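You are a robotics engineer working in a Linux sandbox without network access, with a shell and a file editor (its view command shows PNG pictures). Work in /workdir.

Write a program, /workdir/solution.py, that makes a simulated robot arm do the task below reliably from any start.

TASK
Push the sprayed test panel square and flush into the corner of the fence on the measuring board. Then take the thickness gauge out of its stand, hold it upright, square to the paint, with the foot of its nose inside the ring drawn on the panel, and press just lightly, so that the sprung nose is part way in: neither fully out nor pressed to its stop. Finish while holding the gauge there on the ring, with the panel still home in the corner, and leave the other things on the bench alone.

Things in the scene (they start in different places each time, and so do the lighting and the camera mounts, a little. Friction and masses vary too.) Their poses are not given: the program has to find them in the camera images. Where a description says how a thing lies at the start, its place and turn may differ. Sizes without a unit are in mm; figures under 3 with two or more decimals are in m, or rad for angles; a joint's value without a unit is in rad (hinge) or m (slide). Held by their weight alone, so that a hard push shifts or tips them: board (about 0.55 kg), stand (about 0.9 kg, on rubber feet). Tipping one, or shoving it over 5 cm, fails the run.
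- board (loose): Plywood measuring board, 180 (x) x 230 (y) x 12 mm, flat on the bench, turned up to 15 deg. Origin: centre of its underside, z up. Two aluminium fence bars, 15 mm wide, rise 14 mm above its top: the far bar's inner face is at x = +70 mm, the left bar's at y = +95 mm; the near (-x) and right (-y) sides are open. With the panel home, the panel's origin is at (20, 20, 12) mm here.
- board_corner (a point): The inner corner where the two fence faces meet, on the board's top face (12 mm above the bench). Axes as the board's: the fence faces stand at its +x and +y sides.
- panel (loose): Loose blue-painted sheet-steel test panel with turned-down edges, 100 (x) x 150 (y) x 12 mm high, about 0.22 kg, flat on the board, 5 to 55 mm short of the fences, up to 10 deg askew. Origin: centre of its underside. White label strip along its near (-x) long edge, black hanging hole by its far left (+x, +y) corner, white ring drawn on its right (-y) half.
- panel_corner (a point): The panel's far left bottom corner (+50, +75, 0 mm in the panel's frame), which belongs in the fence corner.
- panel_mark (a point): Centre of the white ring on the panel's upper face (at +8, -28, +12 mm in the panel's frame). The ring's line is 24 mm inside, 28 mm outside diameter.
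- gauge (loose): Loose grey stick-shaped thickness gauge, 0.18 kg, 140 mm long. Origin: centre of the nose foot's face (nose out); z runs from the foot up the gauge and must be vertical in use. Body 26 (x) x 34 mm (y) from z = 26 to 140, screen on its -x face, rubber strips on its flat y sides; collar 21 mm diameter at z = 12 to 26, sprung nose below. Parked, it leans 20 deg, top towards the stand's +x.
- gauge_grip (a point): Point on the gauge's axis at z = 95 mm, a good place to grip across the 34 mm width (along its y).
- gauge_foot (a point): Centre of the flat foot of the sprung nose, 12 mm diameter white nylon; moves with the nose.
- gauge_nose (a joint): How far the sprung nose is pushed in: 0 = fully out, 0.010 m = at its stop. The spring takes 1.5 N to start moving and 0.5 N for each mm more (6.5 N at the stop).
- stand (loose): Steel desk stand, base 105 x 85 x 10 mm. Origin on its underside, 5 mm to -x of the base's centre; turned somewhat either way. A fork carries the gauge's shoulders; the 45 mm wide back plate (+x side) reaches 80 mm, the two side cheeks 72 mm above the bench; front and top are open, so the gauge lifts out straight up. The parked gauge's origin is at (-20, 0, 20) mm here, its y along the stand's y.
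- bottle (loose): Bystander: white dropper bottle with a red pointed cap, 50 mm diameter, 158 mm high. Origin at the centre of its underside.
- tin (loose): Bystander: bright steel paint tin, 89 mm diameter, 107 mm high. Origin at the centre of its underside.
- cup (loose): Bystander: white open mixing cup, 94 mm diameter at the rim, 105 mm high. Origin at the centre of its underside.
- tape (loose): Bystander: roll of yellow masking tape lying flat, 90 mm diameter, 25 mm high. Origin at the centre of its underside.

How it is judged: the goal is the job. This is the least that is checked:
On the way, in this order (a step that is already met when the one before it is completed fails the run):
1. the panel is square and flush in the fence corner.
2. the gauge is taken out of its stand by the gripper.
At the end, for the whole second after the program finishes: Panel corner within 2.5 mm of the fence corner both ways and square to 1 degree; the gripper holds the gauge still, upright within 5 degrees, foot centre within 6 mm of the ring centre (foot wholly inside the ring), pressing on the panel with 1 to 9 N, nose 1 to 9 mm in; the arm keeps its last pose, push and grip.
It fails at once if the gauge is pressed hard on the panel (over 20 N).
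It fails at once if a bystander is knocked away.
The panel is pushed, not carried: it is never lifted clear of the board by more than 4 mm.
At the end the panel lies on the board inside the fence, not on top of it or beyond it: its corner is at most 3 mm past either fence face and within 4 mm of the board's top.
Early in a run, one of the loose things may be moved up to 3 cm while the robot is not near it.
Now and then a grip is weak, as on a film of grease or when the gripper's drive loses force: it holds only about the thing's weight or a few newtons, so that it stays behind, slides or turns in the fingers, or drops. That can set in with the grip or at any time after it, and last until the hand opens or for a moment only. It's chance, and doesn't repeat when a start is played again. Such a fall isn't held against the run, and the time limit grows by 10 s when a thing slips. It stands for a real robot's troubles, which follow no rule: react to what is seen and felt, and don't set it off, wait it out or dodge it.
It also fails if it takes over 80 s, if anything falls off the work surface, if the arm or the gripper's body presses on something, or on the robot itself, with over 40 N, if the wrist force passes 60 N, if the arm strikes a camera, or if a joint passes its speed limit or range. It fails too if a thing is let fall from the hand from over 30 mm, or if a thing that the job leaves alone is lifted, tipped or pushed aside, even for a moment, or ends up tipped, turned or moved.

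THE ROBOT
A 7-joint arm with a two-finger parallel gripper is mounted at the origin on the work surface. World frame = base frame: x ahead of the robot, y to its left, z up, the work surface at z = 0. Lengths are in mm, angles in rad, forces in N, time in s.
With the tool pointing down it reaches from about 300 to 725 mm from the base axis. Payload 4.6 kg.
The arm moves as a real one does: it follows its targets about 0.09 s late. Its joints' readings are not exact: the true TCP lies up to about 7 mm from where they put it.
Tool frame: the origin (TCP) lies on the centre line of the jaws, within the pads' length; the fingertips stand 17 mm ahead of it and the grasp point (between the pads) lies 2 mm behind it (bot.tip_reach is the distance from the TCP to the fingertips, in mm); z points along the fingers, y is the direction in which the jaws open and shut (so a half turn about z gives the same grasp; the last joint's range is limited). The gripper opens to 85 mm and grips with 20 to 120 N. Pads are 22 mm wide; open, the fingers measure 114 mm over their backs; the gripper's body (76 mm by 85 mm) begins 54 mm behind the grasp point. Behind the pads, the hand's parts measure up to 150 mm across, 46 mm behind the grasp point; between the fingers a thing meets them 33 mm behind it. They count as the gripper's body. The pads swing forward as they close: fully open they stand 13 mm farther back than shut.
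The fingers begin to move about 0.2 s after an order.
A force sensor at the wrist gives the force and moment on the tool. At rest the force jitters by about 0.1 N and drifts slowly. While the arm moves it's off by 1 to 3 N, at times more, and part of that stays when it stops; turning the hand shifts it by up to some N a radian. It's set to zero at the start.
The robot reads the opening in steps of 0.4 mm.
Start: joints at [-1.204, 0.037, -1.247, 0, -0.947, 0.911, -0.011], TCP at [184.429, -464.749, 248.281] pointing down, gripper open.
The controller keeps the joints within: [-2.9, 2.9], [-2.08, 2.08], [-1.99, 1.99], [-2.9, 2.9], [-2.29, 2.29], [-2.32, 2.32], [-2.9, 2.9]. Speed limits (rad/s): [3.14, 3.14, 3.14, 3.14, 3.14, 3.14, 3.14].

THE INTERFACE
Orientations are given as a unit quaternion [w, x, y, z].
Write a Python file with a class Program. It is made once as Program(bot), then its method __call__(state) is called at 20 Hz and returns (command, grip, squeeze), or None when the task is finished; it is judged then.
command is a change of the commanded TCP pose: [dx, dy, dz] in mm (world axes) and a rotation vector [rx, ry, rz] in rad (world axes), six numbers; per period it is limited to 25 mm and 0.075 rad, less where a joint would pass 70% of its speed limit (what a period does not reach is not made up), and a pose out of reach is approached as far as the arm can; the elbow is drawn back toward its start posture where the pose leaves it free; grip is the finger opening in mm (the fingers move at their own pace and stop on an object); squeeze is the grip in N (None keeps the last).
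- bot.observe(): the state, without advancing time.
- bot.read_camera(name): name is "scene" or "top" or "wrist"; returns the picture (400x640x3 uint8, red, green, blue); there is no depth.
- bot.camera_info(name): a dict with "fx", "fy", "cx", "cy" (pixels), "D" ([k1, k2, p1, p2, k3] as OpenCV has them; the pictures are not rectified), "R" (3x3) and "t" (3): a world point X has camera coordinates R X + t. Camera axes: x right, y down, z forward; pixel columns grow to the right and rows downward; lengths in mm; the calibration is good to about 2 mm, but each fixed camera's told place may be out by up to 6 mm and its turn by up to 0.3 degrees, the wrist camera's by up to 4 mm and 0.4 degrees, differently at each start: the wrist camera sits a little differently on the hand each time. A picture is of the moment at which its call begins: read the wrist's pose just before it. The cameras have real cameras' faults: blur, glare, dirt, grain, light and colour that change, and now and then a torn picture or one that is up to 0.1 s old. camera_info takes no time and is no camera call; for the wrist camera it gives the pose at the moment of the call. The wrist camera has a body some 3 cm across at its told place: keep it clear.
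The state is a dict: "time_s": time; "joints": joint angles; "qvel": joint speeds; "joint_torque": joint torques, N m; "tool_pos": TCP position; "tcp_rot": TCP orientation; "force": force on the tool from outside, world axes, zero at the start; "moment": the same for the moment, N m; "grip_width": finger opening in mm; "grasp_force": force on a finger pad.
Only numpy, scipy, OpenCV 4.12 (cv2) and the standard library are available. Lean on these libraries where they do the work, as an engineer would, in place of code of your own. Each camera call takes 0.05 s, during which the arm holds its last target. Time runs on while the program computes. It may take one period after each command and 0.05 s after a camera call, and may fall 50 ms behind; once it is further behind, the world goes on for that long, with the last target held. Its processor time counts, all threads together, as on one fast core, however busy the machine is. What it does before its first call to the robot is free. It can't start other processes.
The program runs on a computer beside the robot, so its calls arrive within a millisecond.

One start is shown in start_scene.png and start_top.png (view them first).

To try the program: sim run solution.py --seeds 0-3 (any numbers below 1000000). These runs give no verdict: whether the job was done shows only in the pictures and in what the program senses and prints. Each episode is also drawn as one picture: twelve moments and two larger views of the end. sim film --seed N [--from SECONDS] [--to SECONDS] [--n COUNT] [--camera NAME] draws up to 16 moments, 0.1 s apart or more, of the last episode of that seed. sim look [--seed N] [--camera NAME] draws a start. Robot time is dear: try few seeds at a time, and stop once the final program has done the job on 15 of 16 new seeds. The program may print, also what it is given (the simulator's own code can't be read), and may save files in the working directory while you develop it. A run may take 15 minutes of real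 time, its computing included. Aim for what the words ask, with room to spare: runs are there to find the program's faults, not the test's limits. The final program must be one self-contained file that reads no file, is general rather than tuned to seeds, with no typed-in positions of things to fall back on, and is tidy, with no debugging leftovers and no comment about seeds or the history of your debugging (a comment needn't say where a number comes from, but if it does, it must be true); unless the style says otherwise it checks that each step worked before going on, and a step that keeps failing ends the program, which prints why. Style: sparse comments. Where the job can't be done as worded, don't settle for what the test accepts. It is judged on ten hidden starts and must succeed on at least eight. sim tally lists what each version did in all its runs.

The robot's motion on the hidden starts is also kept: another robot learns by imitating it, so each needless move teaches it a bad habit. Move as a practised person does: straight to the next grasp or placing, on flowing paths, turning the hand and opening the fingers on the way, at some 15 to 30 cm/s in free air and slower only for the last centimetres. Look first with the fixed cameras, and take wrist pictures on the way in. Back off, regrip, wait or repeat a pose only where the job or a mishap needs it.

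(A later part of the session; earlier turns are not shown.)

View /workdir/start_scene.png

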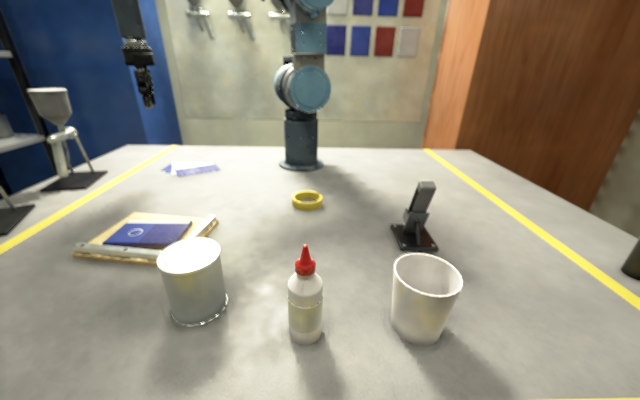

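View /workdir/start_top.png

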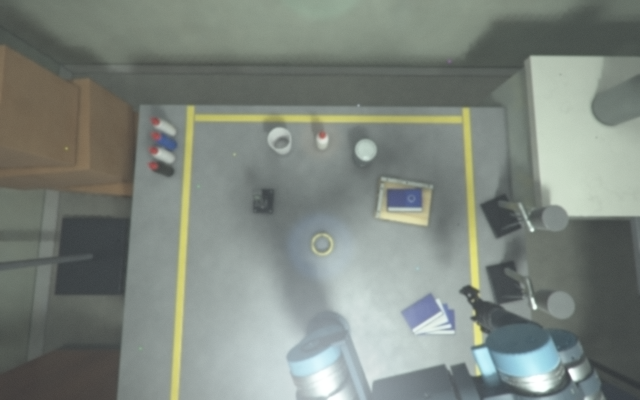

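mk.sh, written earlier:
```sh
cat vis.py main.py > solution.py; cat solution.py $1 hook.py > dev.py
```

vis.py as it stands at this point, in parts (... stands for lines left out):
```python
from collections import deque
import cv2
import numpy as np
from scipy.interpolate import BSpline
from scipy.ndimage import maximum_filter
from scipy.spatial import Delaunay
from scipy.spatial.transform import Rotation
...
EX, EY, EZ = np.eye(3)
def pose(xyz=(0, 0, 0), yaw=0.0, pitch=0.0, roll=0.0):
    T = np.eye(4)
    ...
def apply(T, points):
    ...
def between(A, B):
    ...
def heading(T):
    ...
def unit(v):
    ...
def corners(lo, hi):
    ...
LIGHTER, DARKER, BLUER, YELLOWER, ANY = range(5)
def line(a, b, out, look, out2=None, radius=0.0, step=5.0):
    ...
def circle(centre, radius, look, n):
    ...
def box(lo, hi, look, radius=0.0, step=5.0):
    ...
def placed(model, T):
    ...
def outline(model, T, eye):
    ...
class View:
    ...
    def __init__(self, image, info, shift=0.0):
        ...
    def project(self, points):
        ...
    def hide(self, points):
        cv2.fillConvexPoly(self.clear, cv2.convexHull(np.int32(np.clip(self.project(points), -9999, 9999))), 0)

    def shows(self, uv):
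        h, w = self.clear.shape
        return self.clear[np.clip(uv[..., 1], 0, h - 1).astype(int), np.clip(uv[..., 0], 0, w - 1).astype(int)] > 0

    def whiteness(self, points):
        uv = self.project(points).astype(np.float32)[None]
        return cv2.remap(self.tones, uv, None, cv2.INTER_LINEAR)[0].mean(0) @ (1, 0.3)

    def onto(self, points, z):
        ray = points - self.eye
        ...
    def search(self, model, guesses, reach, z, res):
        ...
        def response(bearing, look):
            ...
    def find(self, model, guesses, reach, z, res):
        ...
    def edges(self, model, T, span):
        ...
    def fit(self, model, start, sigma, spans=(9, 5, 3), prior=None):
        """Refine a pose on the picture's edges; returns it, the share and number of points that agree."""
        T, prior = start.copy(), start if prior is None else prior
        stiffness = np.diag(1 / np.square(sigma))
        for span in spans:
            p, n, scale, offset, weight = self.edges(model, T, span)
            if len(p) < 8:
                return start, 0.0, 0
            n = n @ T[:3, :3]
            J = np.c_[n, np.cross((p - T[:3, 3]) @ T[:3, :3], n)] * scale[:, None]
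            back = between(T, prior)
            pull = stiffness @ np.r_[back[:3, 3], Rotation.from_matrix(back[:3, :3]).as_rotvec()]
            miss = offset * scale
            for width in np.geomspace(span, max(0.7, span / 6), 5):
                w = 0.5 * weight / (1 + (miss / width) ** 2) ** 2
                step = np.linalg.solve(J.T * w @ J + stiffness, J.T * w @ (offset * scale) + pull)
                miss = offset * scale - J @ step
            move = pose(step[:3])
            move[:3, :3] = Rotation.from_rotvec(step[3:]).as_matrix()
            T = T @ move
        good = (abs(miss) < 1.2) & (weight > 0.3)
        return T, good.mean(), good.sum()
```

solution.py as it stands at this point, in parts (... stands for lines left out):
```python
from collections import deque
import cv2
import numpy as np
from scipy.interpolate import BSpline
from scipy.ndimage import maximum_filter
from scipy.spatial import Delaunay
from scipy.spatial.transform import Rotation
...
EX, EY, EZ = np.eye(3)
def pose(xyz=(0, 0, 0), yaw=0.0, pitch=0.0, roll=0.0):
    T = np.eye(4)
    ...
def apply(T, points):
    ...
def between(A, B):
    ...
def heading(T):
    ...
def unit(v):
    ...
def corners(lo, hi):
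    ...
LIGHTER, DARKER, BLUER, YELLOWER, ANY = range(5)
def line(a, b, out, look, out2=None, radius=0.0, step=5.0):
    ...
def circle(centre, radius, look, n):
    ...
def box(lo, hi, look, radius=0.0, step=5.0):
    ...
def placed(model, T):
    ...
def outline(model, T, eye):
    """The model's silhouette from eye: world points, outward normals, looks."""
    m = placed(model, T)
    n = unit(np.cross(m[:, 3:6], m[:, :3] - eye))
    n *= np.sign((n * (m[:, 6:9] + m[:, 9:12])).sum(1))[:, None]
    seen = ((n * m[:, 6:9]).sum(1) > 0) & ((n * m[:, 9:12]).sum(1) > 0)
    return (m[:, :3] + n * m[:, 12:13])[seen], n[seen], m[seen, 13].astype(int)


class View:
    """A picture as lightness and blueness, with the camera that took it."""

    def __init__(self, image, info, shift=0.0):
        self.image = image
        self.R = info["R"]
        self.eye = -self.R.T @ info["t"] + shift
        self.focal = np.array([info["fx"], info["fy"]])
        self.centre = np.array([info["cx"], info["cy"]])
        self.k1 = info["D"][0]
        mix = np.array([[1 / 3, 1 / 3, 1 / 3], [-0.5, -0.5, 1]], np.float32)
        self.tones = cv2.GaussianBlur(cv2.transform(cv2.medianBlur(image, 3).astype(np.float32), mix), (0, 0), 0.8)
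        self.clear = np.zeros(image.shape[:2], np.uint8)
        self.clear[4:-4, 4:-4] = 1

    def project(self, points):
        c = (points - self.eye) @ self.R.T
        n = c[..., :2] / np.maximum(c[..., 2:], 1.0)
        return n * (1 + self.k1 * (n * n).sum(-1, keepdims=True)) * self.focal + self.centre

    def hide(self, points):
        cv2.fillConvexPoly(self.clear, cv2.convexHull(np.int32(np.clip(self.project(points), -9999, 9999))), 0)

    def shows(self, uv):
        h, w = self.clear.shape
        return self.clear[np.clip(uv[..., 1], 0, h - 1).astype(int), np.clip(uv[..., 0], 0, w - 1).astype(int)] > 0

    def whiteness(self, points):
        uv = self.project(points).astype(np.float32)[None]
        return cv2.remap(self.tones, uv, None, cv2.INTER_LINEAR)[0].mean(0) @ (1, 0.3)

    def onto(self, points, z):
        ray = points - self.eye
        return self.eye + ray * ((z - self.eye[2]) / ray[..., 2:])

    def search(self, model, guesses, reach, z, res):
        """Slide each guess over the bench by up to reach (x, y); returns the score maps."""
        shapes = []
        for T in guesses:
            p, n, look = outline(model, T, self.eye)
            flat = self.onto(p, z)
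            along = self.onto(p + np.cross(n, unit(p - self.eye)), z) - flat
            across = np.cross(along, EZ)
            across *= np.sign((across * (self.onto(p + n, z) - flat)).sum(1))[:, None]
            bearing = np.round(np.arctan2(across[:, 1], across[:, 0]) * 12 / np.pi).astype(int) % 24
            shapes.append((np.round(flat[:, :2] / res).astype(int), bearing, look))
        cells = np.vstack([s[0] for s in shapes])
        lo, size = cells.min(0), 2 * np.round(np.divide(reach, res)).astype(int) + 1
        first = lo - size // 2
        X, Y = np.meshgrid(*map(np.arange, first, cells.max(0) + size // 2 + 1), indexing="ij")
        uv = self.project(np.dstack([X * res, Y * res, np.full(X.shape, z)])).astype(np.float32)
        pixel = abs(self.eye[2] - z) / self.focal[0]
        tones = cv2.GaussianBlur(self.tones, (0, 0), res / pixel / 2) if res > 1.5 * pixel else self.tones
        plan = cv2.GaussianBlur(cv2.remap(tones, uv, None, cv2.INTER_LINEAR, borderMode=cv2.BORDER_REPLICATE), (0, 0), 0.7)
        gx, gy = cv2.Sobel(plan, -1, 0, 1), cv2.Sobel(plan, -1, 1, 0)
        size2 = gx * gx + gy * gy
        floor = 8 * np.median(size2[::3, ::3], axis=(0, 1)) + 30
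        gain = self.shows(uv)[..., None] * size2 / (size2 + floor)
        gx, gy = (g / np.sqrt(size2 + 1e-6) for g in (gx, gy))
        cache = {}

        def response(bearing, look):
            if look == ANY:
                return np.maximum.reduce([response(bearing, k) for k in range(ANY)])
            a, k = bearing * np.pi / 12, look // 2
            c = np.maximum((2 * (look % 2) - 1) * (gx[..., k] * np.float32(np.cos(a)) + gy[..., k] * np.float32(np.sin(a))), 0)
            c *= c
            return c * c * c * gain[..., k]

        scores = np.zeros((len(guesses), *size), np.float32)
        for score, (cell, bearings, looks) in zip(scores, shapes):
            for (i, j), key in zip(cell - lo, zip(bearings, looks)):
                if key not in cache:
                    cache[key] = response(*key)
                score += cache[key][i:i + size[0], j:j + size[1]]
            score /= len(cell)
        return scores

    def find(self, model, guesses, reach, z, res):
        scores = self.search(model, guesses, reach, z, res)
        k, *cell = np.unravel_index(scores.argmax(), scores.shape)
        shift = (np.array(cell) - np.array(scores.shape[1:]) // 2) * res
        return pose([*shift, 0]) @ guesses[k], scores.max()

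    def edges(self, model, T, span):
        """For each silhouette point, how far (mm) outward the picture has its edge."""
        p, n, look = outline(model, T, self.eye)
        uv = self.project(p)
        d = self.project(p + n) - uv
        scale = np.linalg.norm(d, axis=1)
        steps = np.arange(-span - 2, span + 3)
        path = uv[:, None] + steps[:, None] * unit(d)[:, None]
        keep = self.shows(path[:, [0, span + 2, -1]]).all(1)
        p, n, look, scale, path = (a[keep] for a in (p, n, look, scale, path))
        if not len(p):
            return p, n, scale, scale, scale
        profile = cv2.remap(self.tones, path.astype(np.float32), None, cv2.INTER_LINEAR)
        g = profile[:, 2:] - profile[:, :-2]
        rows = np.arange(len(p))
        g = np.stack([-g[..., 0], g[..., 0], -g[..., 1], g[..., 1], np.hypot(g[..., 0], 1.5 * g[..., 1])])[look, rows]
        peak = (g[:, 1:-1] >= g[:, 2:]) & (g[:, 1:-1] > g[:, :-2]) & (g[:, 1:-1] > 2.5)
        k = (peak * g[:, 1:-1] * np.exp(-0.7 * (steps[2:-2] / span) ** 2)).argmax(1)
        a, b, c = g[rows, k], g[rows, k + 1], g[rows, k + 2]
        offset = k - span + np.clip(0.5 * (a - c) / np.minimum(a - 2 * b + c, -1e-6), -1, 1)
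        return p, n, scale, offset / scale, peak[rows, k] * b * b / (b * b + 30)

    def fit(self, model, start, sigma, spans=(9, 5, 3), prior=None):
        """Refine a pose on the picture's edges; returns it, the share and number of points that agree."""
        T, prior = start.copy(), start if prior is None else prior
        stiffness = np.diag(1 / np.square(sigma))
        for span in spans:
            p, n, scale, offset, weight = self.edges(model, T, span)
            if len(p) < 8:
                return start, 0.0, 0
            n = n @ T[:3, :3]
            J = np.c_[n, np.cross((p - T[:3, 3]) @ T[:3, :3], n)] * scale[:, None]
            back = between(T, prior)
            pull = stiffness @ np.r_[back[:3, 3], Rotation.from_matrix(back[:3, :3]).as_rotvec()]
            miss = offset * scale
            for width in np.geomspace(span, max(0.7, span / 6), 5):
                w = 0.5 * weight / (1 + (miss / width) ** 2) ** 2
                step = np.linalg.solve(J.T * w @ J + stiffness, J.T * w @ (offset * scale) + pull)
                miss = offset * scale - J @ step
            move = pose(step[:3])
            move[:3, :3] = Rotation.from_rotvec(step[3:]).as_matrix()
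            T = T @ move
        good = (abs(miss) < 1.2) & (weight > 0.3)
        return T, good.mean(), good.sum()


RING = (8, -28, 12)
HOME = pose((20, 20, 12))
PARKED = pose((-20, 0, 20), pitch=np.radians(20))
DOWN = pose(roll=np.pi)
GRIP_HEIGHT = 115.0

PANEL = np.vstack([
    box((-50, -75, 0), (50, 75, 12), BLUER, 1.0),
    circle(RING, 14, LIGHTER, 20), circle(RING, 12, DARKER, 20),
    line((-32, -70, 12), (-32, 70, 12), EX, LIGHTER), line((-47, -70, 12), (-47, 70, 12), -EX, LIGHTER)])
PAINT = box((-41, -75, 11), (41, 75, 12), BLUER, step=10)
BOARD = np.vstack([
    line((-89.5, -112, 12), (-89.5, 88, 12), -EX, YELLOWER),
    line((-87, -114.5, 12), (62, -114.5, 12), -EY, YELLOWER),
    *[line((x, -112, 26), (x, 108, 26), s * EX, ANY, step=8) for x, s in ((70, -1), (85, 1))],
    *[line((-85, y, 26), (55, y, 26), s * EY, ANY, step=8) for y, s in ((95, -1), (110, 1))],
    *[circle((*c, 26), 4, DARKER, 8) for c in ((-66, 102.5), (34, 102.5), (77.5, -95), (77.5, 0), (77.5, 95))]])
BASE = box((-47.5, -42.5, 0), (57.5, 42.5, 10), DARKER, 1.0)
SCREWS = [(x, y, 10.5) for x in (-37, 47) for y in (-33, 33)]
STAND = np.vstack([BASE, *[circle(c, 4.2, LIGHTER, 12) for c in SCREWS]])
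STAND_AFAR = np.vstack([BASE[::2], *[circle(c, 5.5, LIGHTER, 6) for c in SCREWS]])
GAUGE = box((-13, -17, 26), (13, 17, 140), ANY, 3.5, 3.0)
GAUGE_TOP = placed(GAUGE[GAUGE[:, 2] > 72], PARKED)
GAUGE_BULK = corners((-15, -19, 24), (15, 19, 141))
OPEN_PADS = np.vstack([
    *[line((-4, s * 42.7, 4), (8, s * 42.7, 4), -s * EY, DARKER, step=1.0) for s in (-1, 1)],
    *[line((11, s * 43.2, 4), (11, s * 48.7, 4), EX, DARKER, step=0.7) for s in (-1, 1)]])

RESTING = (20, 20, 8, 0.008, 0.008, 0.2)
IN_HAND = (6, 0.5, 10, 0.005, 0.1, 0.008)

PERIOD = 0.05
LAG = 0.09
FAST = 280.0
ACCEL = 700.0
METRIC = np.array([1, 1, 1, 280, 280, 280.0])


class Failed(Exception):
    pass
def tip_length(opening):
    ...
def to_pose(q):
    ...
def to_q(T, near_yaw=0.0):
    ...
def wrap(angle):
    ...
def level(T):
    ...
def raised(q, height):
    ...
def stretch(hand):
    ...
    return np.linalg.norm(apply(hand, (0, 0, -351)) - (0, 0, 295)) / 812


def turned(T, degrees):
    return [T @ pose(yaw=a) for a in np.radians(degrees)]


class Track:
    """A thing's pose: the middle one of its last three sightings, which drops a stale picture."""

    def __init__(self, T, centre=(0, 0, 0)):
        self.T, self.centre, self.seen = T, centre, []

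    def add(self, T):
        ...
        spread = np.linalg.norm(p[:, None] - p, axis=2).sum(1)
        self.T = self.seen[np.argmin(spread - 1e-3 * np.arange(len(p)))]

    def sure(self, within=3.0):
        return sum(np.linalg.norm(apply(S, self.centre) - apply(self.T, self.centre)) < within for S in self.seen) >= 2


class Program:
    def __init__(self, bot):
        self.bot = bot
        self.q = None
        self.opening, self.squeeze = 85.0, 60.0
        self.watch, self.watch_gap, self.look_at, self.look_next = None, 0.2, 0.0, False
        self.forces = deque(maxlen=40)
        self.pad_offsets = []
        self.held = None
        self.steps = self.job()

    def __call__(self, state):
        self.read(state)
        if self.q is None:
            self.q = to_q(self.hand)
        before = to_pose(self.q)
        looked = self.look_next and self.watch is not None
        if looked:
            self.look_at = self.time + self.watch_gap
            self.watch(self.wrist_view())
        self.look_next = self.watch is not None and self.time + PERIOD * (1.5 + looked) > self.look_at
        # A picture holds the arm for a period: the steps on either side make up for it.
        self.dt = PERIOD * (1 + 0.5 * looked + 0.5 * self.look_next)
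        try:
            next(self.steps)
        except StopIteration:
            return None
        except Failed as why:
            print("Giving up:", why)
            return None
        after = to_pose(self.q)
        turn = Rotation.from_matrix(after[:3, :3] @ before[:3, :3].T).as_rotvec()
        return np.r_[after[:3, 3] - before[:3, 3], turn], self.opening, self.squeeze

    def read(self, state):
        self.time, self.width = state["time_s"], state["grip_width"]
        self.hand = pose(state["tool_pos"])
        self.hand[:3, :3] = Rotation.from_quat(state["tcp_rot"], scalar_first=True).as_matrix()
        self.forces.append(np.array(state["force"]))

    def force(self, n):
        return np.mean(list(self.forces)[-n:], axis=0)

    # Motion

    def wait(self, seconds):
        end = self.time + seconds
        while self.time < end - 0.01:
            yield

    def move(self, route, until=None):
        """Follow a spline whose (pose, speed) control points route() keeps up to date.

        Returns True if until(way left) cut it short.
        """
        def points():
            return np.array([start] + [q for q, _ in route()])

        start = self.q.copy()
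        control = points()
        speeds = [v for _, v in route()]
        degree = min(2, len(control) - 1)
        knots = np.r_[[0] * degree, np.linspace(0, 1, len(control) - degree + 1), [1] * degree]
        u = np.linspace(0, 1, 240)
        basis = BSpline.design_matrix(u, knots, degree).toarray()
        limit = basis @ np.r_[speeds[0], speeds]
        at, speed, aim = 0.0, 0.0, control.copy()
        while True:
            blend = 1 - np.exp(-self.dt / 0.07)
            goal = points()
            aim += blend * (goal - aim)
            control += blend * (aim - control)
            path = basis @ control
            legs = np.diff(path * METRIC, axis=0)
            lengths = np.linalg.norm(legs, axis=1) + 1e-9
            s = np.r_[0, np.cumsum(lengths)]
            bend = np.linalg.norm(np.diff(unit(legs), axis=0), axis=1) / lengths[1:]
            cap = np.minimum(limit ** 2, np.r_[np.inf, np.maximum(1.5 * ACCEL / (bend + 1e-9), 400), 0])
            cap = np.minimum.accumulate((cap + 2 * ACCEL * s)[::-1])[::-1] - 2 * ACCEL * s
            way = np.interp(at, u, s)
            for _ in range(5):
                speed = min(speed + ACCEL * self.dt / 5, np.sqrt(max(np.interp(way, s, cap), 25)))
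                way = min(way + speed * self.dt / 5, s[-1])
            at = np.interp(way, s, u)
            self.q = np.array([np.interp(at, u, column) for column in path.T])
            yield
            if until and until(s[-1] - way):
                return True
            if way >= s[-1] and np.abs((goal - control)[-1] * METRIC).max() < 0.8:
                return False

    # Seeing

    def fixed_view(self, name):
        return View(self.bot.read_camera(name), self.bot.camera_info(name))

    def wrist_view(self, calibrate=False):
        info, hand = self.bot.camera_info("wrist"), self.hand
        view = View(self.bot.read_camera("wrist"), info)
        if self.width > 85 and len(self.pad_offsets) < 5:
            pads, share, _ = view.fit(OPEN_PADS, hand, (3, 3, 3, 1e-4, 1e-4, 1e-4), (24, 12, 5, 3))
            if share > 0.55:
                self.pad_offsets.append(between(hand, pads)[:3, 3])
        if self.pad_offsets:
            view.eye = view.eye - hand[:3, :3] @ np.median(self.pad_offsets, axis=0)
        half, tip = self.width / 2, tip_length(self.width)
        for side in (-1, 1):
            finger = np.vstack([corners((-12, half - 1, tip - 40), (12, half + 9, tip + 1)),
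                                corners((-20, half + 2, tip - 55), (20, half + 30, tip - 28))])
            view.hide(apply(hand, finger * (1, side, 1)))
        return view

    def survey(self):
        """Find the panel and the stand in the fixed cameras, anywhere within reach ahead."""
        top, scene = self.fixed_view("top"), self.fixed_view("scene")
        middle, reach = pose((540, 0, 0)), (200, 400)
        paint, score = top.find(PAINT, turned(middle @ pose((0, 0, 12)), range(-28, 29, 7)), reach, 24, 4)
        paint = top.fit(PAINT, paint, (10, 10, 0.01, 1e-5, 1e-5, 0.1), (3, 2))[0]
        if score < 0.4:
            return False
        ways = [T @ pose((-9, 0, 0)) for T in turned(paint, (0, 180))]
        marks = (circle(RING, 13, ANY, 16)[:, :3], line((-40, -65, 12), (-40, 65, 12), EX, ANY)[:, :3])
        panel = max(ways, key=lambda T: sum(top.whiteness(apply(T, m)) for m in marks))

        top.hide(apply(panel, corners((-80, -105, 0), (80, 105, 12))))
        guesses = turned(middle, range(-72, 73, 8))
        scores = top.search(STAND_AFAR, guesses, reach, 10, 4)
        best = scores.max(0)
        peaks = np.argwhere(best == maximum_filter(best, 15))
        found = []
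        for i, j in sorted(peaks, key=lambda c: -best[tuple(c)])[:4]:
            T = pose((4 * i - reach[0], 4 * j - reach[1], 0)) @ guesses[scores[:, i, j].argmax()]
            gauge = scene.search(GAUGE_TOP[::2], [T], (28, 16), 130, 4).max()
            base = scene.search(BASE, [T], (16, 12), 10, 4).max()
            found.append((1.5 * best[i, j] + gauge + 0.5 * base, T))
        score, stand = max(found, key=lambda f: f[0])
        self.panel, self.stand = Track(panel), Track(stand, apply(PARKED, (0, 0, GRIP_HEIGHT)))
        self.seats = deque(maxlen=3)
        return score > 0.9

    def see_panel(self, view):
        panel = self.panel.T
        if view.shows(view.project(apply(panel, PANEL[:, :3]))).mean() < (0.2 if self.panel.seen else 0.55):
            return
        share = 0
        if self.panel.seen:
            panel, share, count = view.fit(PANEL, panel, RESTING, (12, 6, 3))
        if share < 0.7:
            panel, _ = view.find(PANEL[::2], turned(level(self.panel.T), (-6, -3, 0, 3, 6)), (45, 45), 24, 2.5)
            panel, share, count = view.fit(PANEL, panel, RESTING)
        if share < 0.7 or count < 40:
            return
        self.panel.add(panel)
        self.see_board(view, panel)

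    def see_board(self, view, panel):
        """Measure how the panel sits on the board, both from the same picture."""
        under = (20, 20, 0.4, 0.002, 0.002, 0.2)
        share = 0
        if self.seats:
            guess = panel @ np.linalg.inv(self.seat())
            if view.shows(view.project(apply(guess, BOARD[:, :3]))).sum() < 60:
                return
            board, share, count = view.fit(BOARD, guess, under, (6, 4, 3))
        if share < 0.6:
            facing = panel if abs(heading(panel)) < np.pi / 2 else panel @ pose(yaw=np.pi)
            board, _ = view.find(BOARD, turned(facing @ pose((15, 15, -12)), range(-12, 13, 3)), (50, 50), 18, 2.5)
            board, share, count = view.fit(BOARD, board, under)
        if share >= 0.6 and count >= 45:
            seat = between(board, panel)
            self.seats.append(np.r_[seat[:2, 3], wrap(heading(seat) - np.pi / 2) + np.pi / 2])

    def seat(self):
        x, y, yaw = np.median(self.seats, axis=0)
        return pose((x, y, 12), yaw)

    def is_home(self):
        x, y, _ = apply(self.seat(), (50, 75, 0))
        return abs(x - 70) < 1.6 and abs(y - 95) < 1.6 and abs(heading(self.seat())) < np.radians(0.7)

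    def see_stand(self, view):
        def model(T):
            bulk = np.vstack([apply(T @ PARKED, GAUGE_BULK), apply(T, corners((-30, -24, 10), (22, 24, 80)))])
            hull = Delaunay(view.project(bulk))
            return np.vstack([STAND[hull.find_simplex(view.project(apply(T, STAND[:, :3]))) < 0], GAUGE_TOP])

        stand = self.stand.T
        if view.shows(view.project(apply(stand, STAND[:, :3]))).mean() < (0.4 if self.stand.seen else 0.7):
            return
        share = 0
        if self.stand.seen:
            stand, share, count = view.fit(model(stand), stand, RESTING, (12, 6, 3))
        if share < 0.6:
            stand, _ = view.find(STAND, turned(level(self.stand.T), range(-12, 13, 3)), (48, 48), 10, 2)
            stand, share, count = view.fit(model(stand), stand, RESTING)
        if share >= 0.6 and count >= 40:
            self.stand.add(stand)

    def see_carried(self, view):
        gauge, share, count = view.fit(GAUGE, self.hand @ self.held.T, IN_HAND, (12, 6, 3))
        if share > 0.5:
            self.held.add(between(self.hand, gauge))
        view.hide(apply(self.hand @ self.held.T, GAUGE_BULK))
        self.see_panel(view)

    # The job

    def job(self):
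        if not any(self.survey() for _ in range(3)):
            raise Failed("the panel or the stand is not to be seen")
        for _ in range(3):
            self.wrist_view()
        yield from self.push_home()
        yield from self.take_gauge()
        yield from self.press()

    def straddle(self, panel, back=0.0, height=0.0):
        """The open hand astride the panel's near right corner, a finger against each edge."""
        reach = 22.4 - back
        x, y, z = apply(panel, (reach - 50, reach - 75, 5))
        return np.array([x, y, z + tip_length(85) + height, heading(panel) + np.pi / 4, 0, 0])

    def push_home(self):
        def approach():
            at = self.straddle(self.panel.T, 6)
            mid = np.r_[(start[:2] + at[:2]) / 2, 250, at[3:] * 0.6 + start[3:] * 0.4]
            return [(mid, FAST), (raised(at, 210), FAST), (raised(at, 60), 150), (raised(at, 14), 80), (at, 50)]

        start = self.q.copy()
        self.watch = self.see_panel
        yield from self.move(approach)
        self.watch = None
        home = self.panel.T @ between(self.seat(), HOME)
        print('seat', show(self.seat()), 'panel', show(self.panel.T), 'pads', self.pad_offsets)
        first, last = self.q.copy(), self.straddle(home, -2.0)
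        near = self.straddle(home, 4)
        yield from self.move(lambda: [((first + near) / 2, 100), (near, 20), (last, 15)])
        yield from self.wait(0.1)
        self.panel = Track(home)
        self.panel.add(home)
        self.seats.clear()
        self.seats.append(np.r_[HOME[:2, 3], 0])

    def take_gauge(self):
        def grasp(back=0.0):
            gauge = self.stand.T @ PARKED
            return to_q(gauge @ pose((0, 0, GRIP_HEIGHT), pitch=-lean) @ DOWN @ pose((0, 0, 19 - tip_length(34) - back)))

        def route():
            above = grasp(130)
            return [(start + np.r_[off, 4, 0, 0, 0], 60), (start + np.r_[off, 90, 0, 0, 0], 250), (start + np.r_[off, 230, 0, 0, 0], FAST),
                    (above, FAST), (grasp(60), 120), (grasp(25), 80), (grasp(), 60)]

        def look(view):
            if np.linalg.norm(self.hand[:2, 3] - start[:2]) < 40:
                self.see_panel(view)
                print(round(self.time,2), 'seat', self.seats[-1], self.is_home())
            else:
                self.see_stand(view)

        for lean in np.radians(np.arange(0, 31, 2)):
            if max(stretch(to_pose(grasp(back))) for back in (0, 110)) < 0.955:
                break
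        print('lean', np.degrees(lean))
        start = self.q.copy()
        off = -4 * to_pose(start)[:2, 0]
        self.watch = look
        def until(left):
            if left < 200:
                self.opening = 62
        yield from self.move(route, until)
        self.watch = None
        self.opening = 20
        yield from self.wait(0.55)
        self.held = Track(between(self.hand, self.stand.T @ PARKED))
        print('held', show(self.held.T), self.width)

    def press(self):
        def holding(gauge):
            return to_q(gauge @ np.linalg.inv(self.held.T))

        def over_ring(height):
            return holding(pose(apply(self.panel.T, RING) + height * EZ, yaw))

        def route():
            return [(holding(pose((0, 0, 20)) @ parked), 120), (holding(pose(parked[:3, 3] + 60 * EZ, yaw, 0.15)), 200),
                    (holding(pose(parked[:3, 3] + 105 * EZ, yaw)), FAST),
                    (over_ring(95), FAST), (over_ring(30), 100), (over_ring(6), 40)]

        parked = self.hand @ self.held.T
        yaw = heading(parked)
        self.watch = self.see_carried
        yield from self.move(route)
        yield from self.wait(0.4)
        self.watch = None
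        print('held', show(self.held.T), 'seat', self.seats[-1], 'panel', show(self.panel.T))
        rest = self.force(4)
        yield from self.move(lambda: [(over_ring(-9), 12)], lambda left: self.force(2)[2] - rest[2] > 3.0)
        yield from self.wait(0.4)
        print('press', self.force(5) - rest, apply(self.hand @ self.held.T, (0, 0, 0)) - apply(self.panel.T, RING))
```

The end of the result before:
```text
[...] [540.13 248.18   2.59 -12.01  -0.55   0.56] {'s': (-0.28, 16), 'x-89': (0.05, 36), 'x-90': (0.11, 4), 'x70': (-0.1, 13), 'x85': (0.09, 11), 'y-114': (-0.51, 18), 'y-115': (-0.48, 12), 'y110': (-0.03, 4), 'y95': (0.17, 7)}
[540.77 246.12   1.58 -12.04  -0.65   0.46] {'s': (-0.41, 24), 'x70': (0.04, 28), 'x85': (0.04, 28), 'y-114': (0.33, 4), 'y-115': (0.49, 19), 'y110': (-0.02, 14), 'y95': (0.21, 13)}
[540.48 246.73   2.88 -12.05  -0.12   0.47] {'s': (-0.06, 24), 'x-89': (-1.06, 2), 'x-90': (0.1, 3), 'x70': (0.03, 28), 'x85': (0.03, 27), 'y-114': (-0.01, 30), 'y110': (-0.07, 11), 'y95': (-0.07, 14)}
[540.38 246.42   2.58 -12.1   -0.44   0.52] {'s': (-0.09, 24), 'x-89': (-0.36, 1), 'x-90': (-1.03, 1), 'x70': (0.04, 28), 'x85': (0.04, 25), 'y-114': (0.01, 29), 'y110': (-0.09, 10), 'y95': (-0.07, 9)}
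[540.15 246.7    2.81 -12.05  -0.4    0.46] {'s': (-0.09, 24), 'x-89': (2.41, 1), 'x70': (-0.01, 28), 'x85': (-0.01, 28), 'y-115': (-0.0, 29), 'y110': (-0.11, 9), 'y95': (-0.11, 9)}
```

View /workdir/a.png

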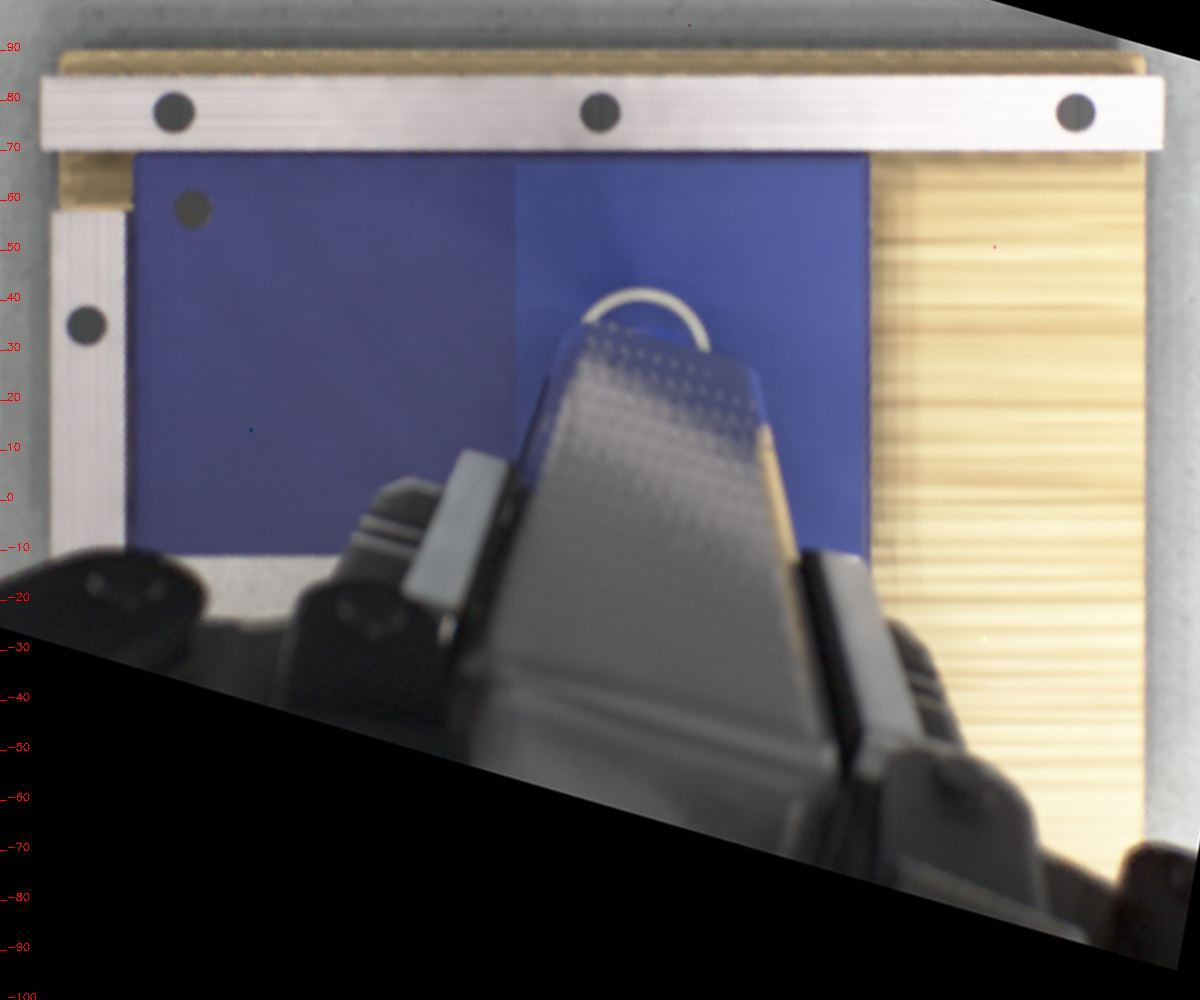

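```bash
cd /workdir; python3 - <<'E'
s=open('vis.py').read()
s=s.replace("good = (abs(miss) < 1.2) & (weight > 0.3)","good = (abs(miss) < np.maximum(1.2, 0.5 * scale)) & (weight > 0.3)")
s=s.replace('''    def whiteness(''','''    def share_in_view(self, model, T):
        return self.shows(self.project(apply(T, model[:, :3]))).mean()

    def whiteness(''')
open('vis.py','w').write(s)
s=open('main.py').read()
s=s.replace("((-66, 102.5), (34, 102.5), (77.5, -95), (77.5, 0), (77.5, 95))","((-65.5, 102.5), (34.5, 102.5), (77.5, -95), (77.5, 0), (77.5, 85))")
s=s.replace("GAUGE = box((-13, -17, 26), (13, 17, 140), ANY, 3.5, 3.0)","GAUGE = box((-13, -16.3, 26), (13, 16.3, 140), ANY, 4.0, 3.0)")
s=s.replace("IN_HAND = (6, 0.5, 10, 0.005, 0.1, 0.008)","SLIDING = (20, 20, 0.05, 1e-4, 1e-4, 0.2)\nIN_HAND = (1.5, 0.5, 6, 0.005, 0.1, 0.008)")
s=s.replace("LAG = 0.09\n","LEVER = 0.18\n")
a=s.index('class Program:')
s=s[:a]+'''class Program:
    def __init__(self, bot):
        self.bot = bot
        self.q = None
        self.opening, self.squeeze = 85.0, 60.0
        self.watch, self.watch_gap, self.look_at, self.look_next = None, 0.2, 0.0, False
        self.wrenches = deque(maxlen=20)
        self.pad_offsets = []
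        self.seats = deque(maxlen=3)
        self.steps = self.job()

    def __call__(self, state):
        self.read(state)
        if self.q is None:
            self.q = to_q(self.hand)
        before = to_pose(self.q)
        looked = self.look_next and self.watch is not None
        if looked:
            self.look_at = self.time + self.watch_gap
            self.watch(self.wrist_view())
        self.look_next = self.watch is not None and self.time + PERIOD * (1.5 + looked) > self.look_at
        # A picture holds the arm for a period: the steps on either side make up for it.
        self.dt = PERIOD * (1 + 0.5 * looked + 0.5 * self.look_next)
        try:
            next(self.steps)
        except StopIteration:
            return None
        except Failed as why:
            print("Giving up:", why)
            return None
        after = to_pose(self.q)
        turn = Rotation.from_matrix(after[:3, :3] @ before[:3, :3].T).as_rotvec()
        return np.r_[after[:3, 3] - before[:3, 3], turn], self.opening, self.squeeze

    def read(self, state):
        self.time, self.width = state["time_s"], state["grip_width"]
        self.hand = pose(state["tool_pos"])
        self.hand[:3, :3] = Rotation.from_quat(state["tcp_rot"], scalar_first=True).as_matrix()
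        self.wrenches.append(np.r_[state["force"], state["moment"]])

    def wrench(self, n):
        return np.mean(list(self.wrenches)[-n:], axis=0)

    # Motion

    def wait(self, seconds):
        end = self.time + seconds
        while self.time < end - 0.01:
            yield

    def move(self, route, until=None):
        """Follow a spline whose (pose, speed) control points route() keeps up to date.

        Returns True if until(way left) cut it short.
        """
        def points():
            return np.array([start] + [q for q, _ in route()])

        start = self.q.copy()
        control = points()
        speeds = [v for _, v in route()]
        degree = min(2, len(control) - 1)
        knots = np.r_[[0] * degree, np.linspace(0, 1, len(control) - degree + 1), [1] * degree]
        u = np.linspace(0, 1, 240)
        basis = BSpline.design_matrix(u, knots, degree).toarray()
        limit = basis @ np.r_[speeds[0], speeds]
        at, speed, aim = 0.0, 0.0, control.copy()
        while True:
            blend = 1 - np.exp(-self.dt / 0.07)
            goal = points()
            aim += blend * (goal - aim)
            control += blend * (aim - control)
            path = basis @ control
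            legs = np.diff(path * METRIC, axis=0)
            lengths = np.linalg.norm(legs, axis=1) + 1e-9
            s = np.r_[0, np.cumsum(lengths)]
            bend = np.linalg.norm(np.diff(unit(legs), axis=0), axis=1) / lengths[1:]
            cap = np.minimum(limit ** 2, np.r_[np.inf, np.maximum(1.5 * ACCEL / (bend + 1e-9), 400), 0])
            cap = np.minimum.accumulate((cap + 2 * ACCEL * s)[::-1])[::-1] - 2 * ACCEL * s
            way = np.interp(at, u, s)
            for _ in range(5):
                speed = min(speed + ACCEL * self.dt / 5, np.sqrt(max(np.interp(way, s, cap), 25)))
                way = min(way + speed * self.dt / 5, s[-1])
            at = np.interp(way, s, u)
            self.q = np.array([np.interp(at, u, column) for column in path.T])
            yield
            if until and until(s[-1] - way):
                return True
            if way >= s[-1] and np.abs((goal - control)[-1] * METRIC).max() < 0.8:
                return False

    # Seeing

    def fixed_view(self, name):
        return View(self.bot.read_camera(name), self.bot.camera_info(name))

    def wrist_view(self):
        """A wrist picture, with the camera's place on the hand corrected from where it sees the open pads."""
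        info, hand = self.bot.camera_info("wrist"), self.hand
        view = View(self.bot.read_camera("wrist"), info)
        if self.width > 85 and len(self.pad_offsets) < 7:
            pads, share, _ = view.fit(OPEN_PADS, hand, (3, 3, 3, 1e-4, 1e-4, 1e-4), (24, 12, 5, 3))
            if share > 0.55:
                self.pad_offsets.append(between(hand, pads)[:3, 3])
        if self.pad_offsets:
            view.eye = view.eye - hand[:3, :3] @ np.median(self.pad_offsets, axis=0)
        half, tip = self.width / 2, tip_length(self.width)
        for side in (-1, 1):
            for lo, hi in (((-12, half - 1, tip - 40), (12, half + 14, tip + 1)),
                           ((-18, half + 2, tip - 60), (18, half + 55, tip - 33))):
                view.hide(apply(hand, corners(lo, hi) * (1, side, 1)))
        return view

    def survey(self):
        """Find the panel and the stand in the fixed cameras, anywhere within reach ahead."""
        top, scene = self.fixed_view("top"), self.fixed_view("scene")
        middle, reach = pose((540, 0, 0)), (200, 400)
        paint, score = top.find(PAINT, turned(middle @ pose((0, 0, 12)), range(-28, 29, 7)), reach, 24, 4)
        paint = top.fit(PAINT, paint, SLIDING, (3, 2))[0]
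        if score < 0.4:
            return False
        ways = [T @ pose((-9, 0, 0)) for T in turned(paint, (0, 180))]
        marks = (circle(RING, 13, ANY, 16)[:, :3], line((-40, -65, 12), (-40, 65, 12), EX, ANY)[:, :3])
        panel = max(ways, key=lambda T: sum(top.whiteness(apply(T, m)) for m in marks))

        top.hide(apply(panel, corners((-80, -105, 0), (80, 105, 12))))
        guesses = turned(middle, range(-72, 73, 8))
        scores = top.search(STAND_AFAR, guesses, reach, 10, 4)
        best = scores.max(0)
        peaks = np.argwhere(best == maximum_filter(best, 15))
        found = []
        for i, j in sorted(peaks, key=lambda c: -best[tuple(c)])[:4]:
            T = pose((4 * i - reach[0], 4 * j - reach[1], 0)) @ guesses[scores[:, i, j].argmax()]
            gauge = scene.search(GAUGE_TOP[::2], [T], (28, 16), 130, 4).max()
            base = scene.search(BASE, [T], (16, 12), 10, 4).max()
            found.append((1.5 * best[i, j] + gauge + 0.5 * base, T))
        score, stand = max(found, key=lambda f: f[0])
        self.panel, self.stand = Track(panel), Track(stand, apply(PARKED, (0, 0, GRIP_HEIGHT)))
        return score > 0.9

    def see_panel(self, view):
        panel = self.panel.T
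        if view.share_in_view(PANEL, panel) < (0.25 if self.panel.seen else 0.5):
            return
        share = 0
        if self.panel.seen:
            panel, share, count = view.fit(PANEL, level(panel), RESTING, (12, 6, 3))
        if share < 0.65:
            panel, _ = view.find(PANEL[::2], turned(level(self.panel.T), range(-9, 10, 3)), (45, 45), 24, 2.5)
            panel, share, count = view.fit(PANEL, panel, RESTING)
        if share >= 0.65 and count >= 40:
            self.panel.add(self.see_board(view, panel))

    def see_board(self, view, panel):
        """Measure how the panel sits on the board, and refine the panel's pose on the two together."""
        under = (20, 20, 3, 0.004, 0.004, 0.2)
        share = 0
        if self.seats:
            board = panel @ np.linalg.inv(self.seat())
            if view.share_in_view(BOARD, board) < 0.3:
                return panel
            board, share, count = view.fit(BOARD, board, under, (6, 4, 3))
        if share < 0.6:
            facing = panel if abs(heading(panel)) < np.pi / 2 else panel @ pose(yaw=np.pi)
            board, _ = view.find(BOARD, turned(facing @ pose((5, 5, -12)), range(-15, 16, 3)), (50, 50), 18, 2.5)
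            board, share, count = view.fit(BOARD, board, under)
        if share < 0.6 or count < 50:
            return panel
        along_ray = (panel[:3, 3] - view.eye) * (board[2, 3] + 12 - panel[2, 3]) / (panel[2, 3] - view.eye[2])
        seat = between(board, pose(along_ray) @ panel)
        seat = pose((*seat[:2, 3], 12), heading(seat))
        board = view.fit(np.vstack([BOARD, placed(PANEL, seat)]), board, RESTING, (4,))[0]
        panel = view.fit(PANEL, board @ seat, SLIDING, (3,))[0]
        seat = between(view.fit(BOARD, board, SLIDING, (3,))[0], panel)
        self.seats.append(np.r_[seat[:2, 3], wrap(heading(seat) - np.pi / 2) + np.pi / 2])
        return panel

    def seat(self):
        x, y, yaw = np.median(self.seats, axis=0)
        return pose((x, y, 12), yaw)

    def board(self):
        return level(self.panel.T) @ np.linalg.inv(self.seat())

    def is_home(self):
        x, y, _ = apply(self.seat(), (50, 75, 0))
        return abs(x - 70) < 1.6 and abs(y - 95) < 1.6 and abs(heading(self.seat())) < np.radians(0.7)

    def see_stand(self, view):
        def model(T):
            bulk = np.vstack([apply(T @ PARKED, GAUGE_BULK), apply(T, corners((-30, -24, 10), (22, 24, 80)))])
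            hull = Delaunay(view.project(bulk))
            return np.vstack([STAND[hull.find_simplex(view.project(apply(T, STAND[:, :3]))) < 0], GAUGE_TOP])

        stand = self.stand.T
        if view.share_in_view(STAND, stand) < (0.4 if self.stand.seen else 0.7):
            return
        share = 0
        if self.stand.seen:
            stand, share, count = view.fit(model(stand), level(stand), RESTING, (12, 6, 3))
        if share < 0.6:
            stand, _ = view.find(STAND, turned(level(self.stand.T), range(-12, 13, 3)), (48, 48), 10, 2)
            stand, share, count = view.fit(model(stand), stand, RESTING)
        if share >= 0.6 and count >= 40:
            self.stand.add(stand)

    def see_carried(self, view):
        gauge, share, count = view.fit(GAUGE_AT_GRIP, self.hand @ self.held @ GRIP, IN_HAND, (12, 6, 3))
        view.hide(apply(self.hand @ self.held, GAUGE_BULK))
        self.see_panel(view)

    # The job

    def job(self):
        if not any(self.survey() for _ in range(3)):
            raise Failed("the panel or the stand is not to be seen")
        if abs(heading(self.panel.T)) > np.pi / 2:
            yield from self.turn_panel()
        yield from self.push_home()
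        yield from self.take_gauge()
        yield from self.press()

    def swing(self, start, end, height):
        """Control points that carry the hand in an arc from start to over end."""
        rise = []
        if start[2] < 120:
            rise = [(raised(start, 110), FAST), (np.r_[start[:2], height, start[3:]], FAST)]
        middle = np.r_[(start[:2] + end[:2]) / 2, max(height, start[2]), 0.35 * start[3:] + 0.65 * end[3:]]
        return rise + [(middle, FAST), (np.r_[end[:2], height, end[3:]], FAST)]

    def reach_panel(self, goal):
        """Bring the hand down to goal(), finding the panel and the board with the wrist camera on the way."""
        def descent():
            return [(raised(goal(), 55), 160), (raised(goal(), 14), 80), (goal(), 50)]

        def blind(left):
            self.watch = self.see_panel if 25 < left < 400 else None
            self.watch_gap = 0.1 if 80 < left < 250 else 0.2
            return left < 70 and not (self.panel.sure() and self.seats)

        start = self.q.copy()
        self.opening = 85.0
        if (yield from self.move(lambda: self.swing(start, goal(), 230) + descent(), blind)):
            raise Failed("the wrist camera does not find the panel and the board")

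    def turn_panel(self):
        """Spin a panel that lies back to front: one fingertip pins its middle, the other drives its edge round."""
        def pinning(panel, height=0.0):
            x, y, z = apply(panel, (30, 18 * way, 12))
            yaw = wrap(heading(panel) - np.pi) - way * np.pi / 4
            return np.array([x, y, z + tip_length(85) - 3 + height, yaw, 0, way * 0.065])

        way = np.sign(self.panel.T[1, 3])
        yield from self.reach_panel(lambda: pinning(self.panel.T, 3))
        yield from self.wait(0.1)
        rest = self.wrench(2)[2]
        seat, board = self.seat(), self.board()
        print('turn', show(seat), way)
        low = pinning(self.panel.T, -5)
        touched = yield from self.move(lambda: [(low, 8)], lambda left: self.wrench(1)[2] - rest > 2.5)
        print('touch', touched, self.q[2] - low[2] - 5)
        grip = between(level(self.panel.T), to_pose(self.q))
        angle = way * np.pi - wrap(heading(seat) - np.pi)
        sink, began = 0.0, self.time
        while self.time < began + 4.0:
            f = (self.time - began) / 4.0
            f = f * f * (3 - 2 * f)
            out = 1 - (1 - min(f / 0.27, 1)) ** 2
            centre = seat[:3, 3] + out * np.r_[np.minimum((-25, 0) - seat[:2, 3], 0), 0]
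            sink += np.clip(0.03 * (8 - (self.wrench(1)[2] - rest)), -0.3, 0.15)
            self.q = raised(to_q(board @ pose(centre, heading(seat) + f * angle) @ grip, self.q[3]), -sink)
            yield
        print('sink', sink)
        self.panel = Track(board @ pose(centre))
        self.seats.clear()

    def straddle(self, panel, back=0.0):
        """The open hand astride the panel's near right corner, a finger against each edge."""
        reach = 22.4 - back
        x, y, z = apply(level(panel), (reach - 50, reach - 75, 5))
        return np.array([x, y, z + tip_length(85), heading(panel) + np.pi / 4, 0, 0])

    def push_home(self):
        def seated(left):
            # At the fingertips' distance the moment shows a side force far more finely than the force reading.
            load = (self.wrench(1)[3:] @ sideways) / LEVER
            if left > 8:
                sliding.append(load)
            past = (self.hand[:3, 3] - flush[:3]) @ diagonal
            return past > 0 and load - np.median(sliding) > 0.6

        yield from self.reach_panel(lambda: self.straddle(self.panel.T, 6))
        home = self.board() @ HOME
        print('seat', show(self.seat()), 'panel', show(self.panel.T), 'pads', np.median(self.pad_offsets, axis=0), len(self.pad_offsets))
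        first, flush = self.q.copy(), self.straddle(home)
        diagonal = to_pose(flush)[:3, 0]
        sideways, sliding = np.cross(EZ, diagonal), deque([0.0], maxlen=4)
        near = self.straddle(home, 3)
        route = [((first + near) / 2, 120), (near, 25), (self.straddle(home, -4), 15)]
        felt = yield from self.move(lambda: route, seated)
        print('felt', felt, (self.q[:3] - flush[:3]) @ diagonal)
        self.panel = Track(home)
        self.panel.add(home)
        self.seats.clear()
        self.seats.append(np.r_[HOME[:2, 3], 0])

    def take_gauge(self):
        def grasp(back=0.0):
            hand = self.stand.T @ PARKED @ GRIP @ pose(pitch=-lean) @ DOWN
            return to_q(hand @ pose((0, 0, 19 - tip_length(34) - back)))

        def route():
            return [(start + np.r_[off, 6, 0, 0, 0], 100), (start + np.r_[off, 110, 0, 0, 0], FAST), (start + np.r_[off, 210, 0, 0, 0], FAST),
                    (grasp(115), FAST), (grasp(55), 150), (grasp(22), 90), (grasp(), 60)]

        def look(view):
            if np.linalg.norm(self.hand[:2, 3] - start[:2]) < 60:
                self.see_panel(view)
            self.see_stand(view)

        def until(left):
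            self.watch = look if left > 15 and self.hand[2, 3] > 70 else None
            if left < 200:
                self.opening = 62

        for lean in np.radians(np.arange(0, 31, 2)):
            if max(stretch(to_pose(grasp(back))) for back in (0, 100)) < 0.96:
                break
        start = self.q.copy()
        off = -5 * to_pose(start)[:2, 0]
        self.watch_gap = 0.15
        yield from self.move(route, until)
        print('lean', np.degrees(lean), 'seats', list(self.seats), self.is_home())
        self.watch = None
        self.opening = 20
        yield from self.wait(0.45)
        self.held = between(self.hand, self.stand.T @ PARKED)
        print('held', show(self.held), self.width)

    def press(self):
        def holding(gauge):
            return to_q(gauge @ np.linalg.inv(self.held))

        def over_ring(height):
            return holding(pose(apply(self.panel.T, RING) + height * EZ, yaw))

        def route():
            clear = holding(pose(parked[:3, 3] + 105 * EZ, yaw, 0.1))
            return [(raised(start, 25), 150), (raised(start, 60), 220), (clear, FAST),
                    (over_ring(85), FAST), (over_ring(32), 130), (over_ring(12), 40), (over_ring(6), 20), (over_ring(-14), 20)]

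        def feel(left):
            height = apply(self.hand @ self.held, (0, 0, 0))[2] - apply(self.panel.T, RING)[2]
            if height > 14:
                return False
            self.watch = None
            samples.append((height, self.wrench(1)[2]))
            self.touch, self.rest = spring_fit(np.array(samples))
            return len(samples) > 4 and self.touch - height - (self.q[2] - self.hand[2, 3]) > 4.0

        start, parked = self.q.copy(), self.hand @ self.held
        yaw = heading(parked)
        samples = []
        self.watch, self.watch_gap = self.see_carried, 0.15
        yield from self.move(route, feel)
        yield from self.wait(0.4)
        print('seats', list(self.seats), 'panel', show(self.panel.T))
        print('press', self.touch, self.wrench(5)[2] - self.rest, apply(self.hand @ self.held, (0, 0, 0)) - apply(self.panel.T, RING))
'''
s=s.replace('''class Track:''','''def spring_fit(samples):
    """From (height, force) samples of a descent: the height at which the nose touched, and the force's zero."""
    touch = np.arange(-20, 20, 0.25)
    depth = touch[:, None] - samples[:, 0]
    residual = samples[:, 1] - (1.5 * np.clip(depth / 0.4, 0, 1) + 0.5 * np.maximum(depth, 0))
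    zero = residual.mean(1)
    k = np.argmin(((residual - zero[:, None]) ** 2).sum(1) / 0.4 ** 2 + (touch / 3) ** 2)
    return touch[k], zero[k]


class Track:''')
s=s.replace("GAUGE_TOP =","GRIP = pose((0, 0, GRIP_HEIGHT))\nGAUGE_AT_GRIP = placed(GAUGE, pose((0, 0, -GRIP_HEIGHT)))\nGAUGE_TOP =")
open('main.py','w').write(s)
h=open('hook.py').read().replace("'GAUGE',","'GAUGE','GAUGE_AT_GRIP',");open('hook.py','w').write(h)
h=open('rev.py').read().replace("('GAUGE',","('GAUGE','GAUGE_AT_GRIP',");open('rev.py','w').write(h)
E
sh mk.sh; sim run dev.py --seeds 3,10
```

```text
seed 3: ran (14.83 s, 0.23 s of it while the program computed)
  peaks (forces smoothed over 0.04 s; joint_speed as a share of its limit): {'wrist_N': 5.79, 'joint_speed': 0.54}
  printed:
    seat [-16.98 -13.36  12.    -1.26   0.     0.  ] panel [ 633.44 -175.79   13.13    0.98   -0.01   -0.25] pads [-2.34  0.55 -0.69] 7
    felt True 4.755175436100686
    lean 14.0 seats [array([19.71, 19.4 , -0.  ]), array([19.79, 19.62,  0.  ]), array([20.05, 20.44,  0.  ])] True
    held [ -25.17   -3.36  111.6     2.29  -14.11 -179.59] 33.495
    seats [array([19.71, 19.4 , -0.  ]), array([19.79, 19.62,  0.  ]), array([20.05, 20.44,  0.  ])] panel [ 671.7  -137.27   15.2     2.69    0.18   -0.53]
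    press -3.0 4.234994292773591 [-2.51 -3.06 -6.33]
    /workdir/d/r_4223.pkl
seed 10: ran (22.52 s, 0.12 s of it while the program computed)
  peaks (forces smoothed over 0.04 s; joint_speed as a share of its limit): {'wrist_N': 13.43, 'joint_speed': 0.38}
  printed:
    turn [   2.2   -19.48   12.   -174.96    0.      0.  ] 1.0
    touch True -1.7894612952375546
    sink 0.7016328434736908
    seat [-19.59 -22.51  12.    -0.43   0.     0.  ] panel [572.12 149.94  13.36 -10.08   0.02   0.06] pads [-4.87 -1.94  3.02] 7
    felt True 3.0023321771294076
    lean 2.0 seats [array([19.69, 18.41, -0.  ]), array([19.82, 18.92, -0.  ]), array([20.02, 20.1 ,  0.  ])] True
    held [  -3.68   -0.66  112.6    -0.     -2.05 -179.98] 33.495
    seats [array([19.69, 18.41, -0.  ]), array([19.82, 18.92, -0.  ]), array([20.02, 20.1 ,  0.  ])] panel [622.08 188.15  13.84  -9.18   0.38   0.21]
    press 0.25 4.482469579808393 [ 0.05 -0.57 -4.31]
    /workdir/d/r_1140.pkl
seed 3 drawn, picture: /workdir/pics/film_19_3.png
seed 10 drawn, picture: /workdir/pics/film_19_10.png
2 run
```

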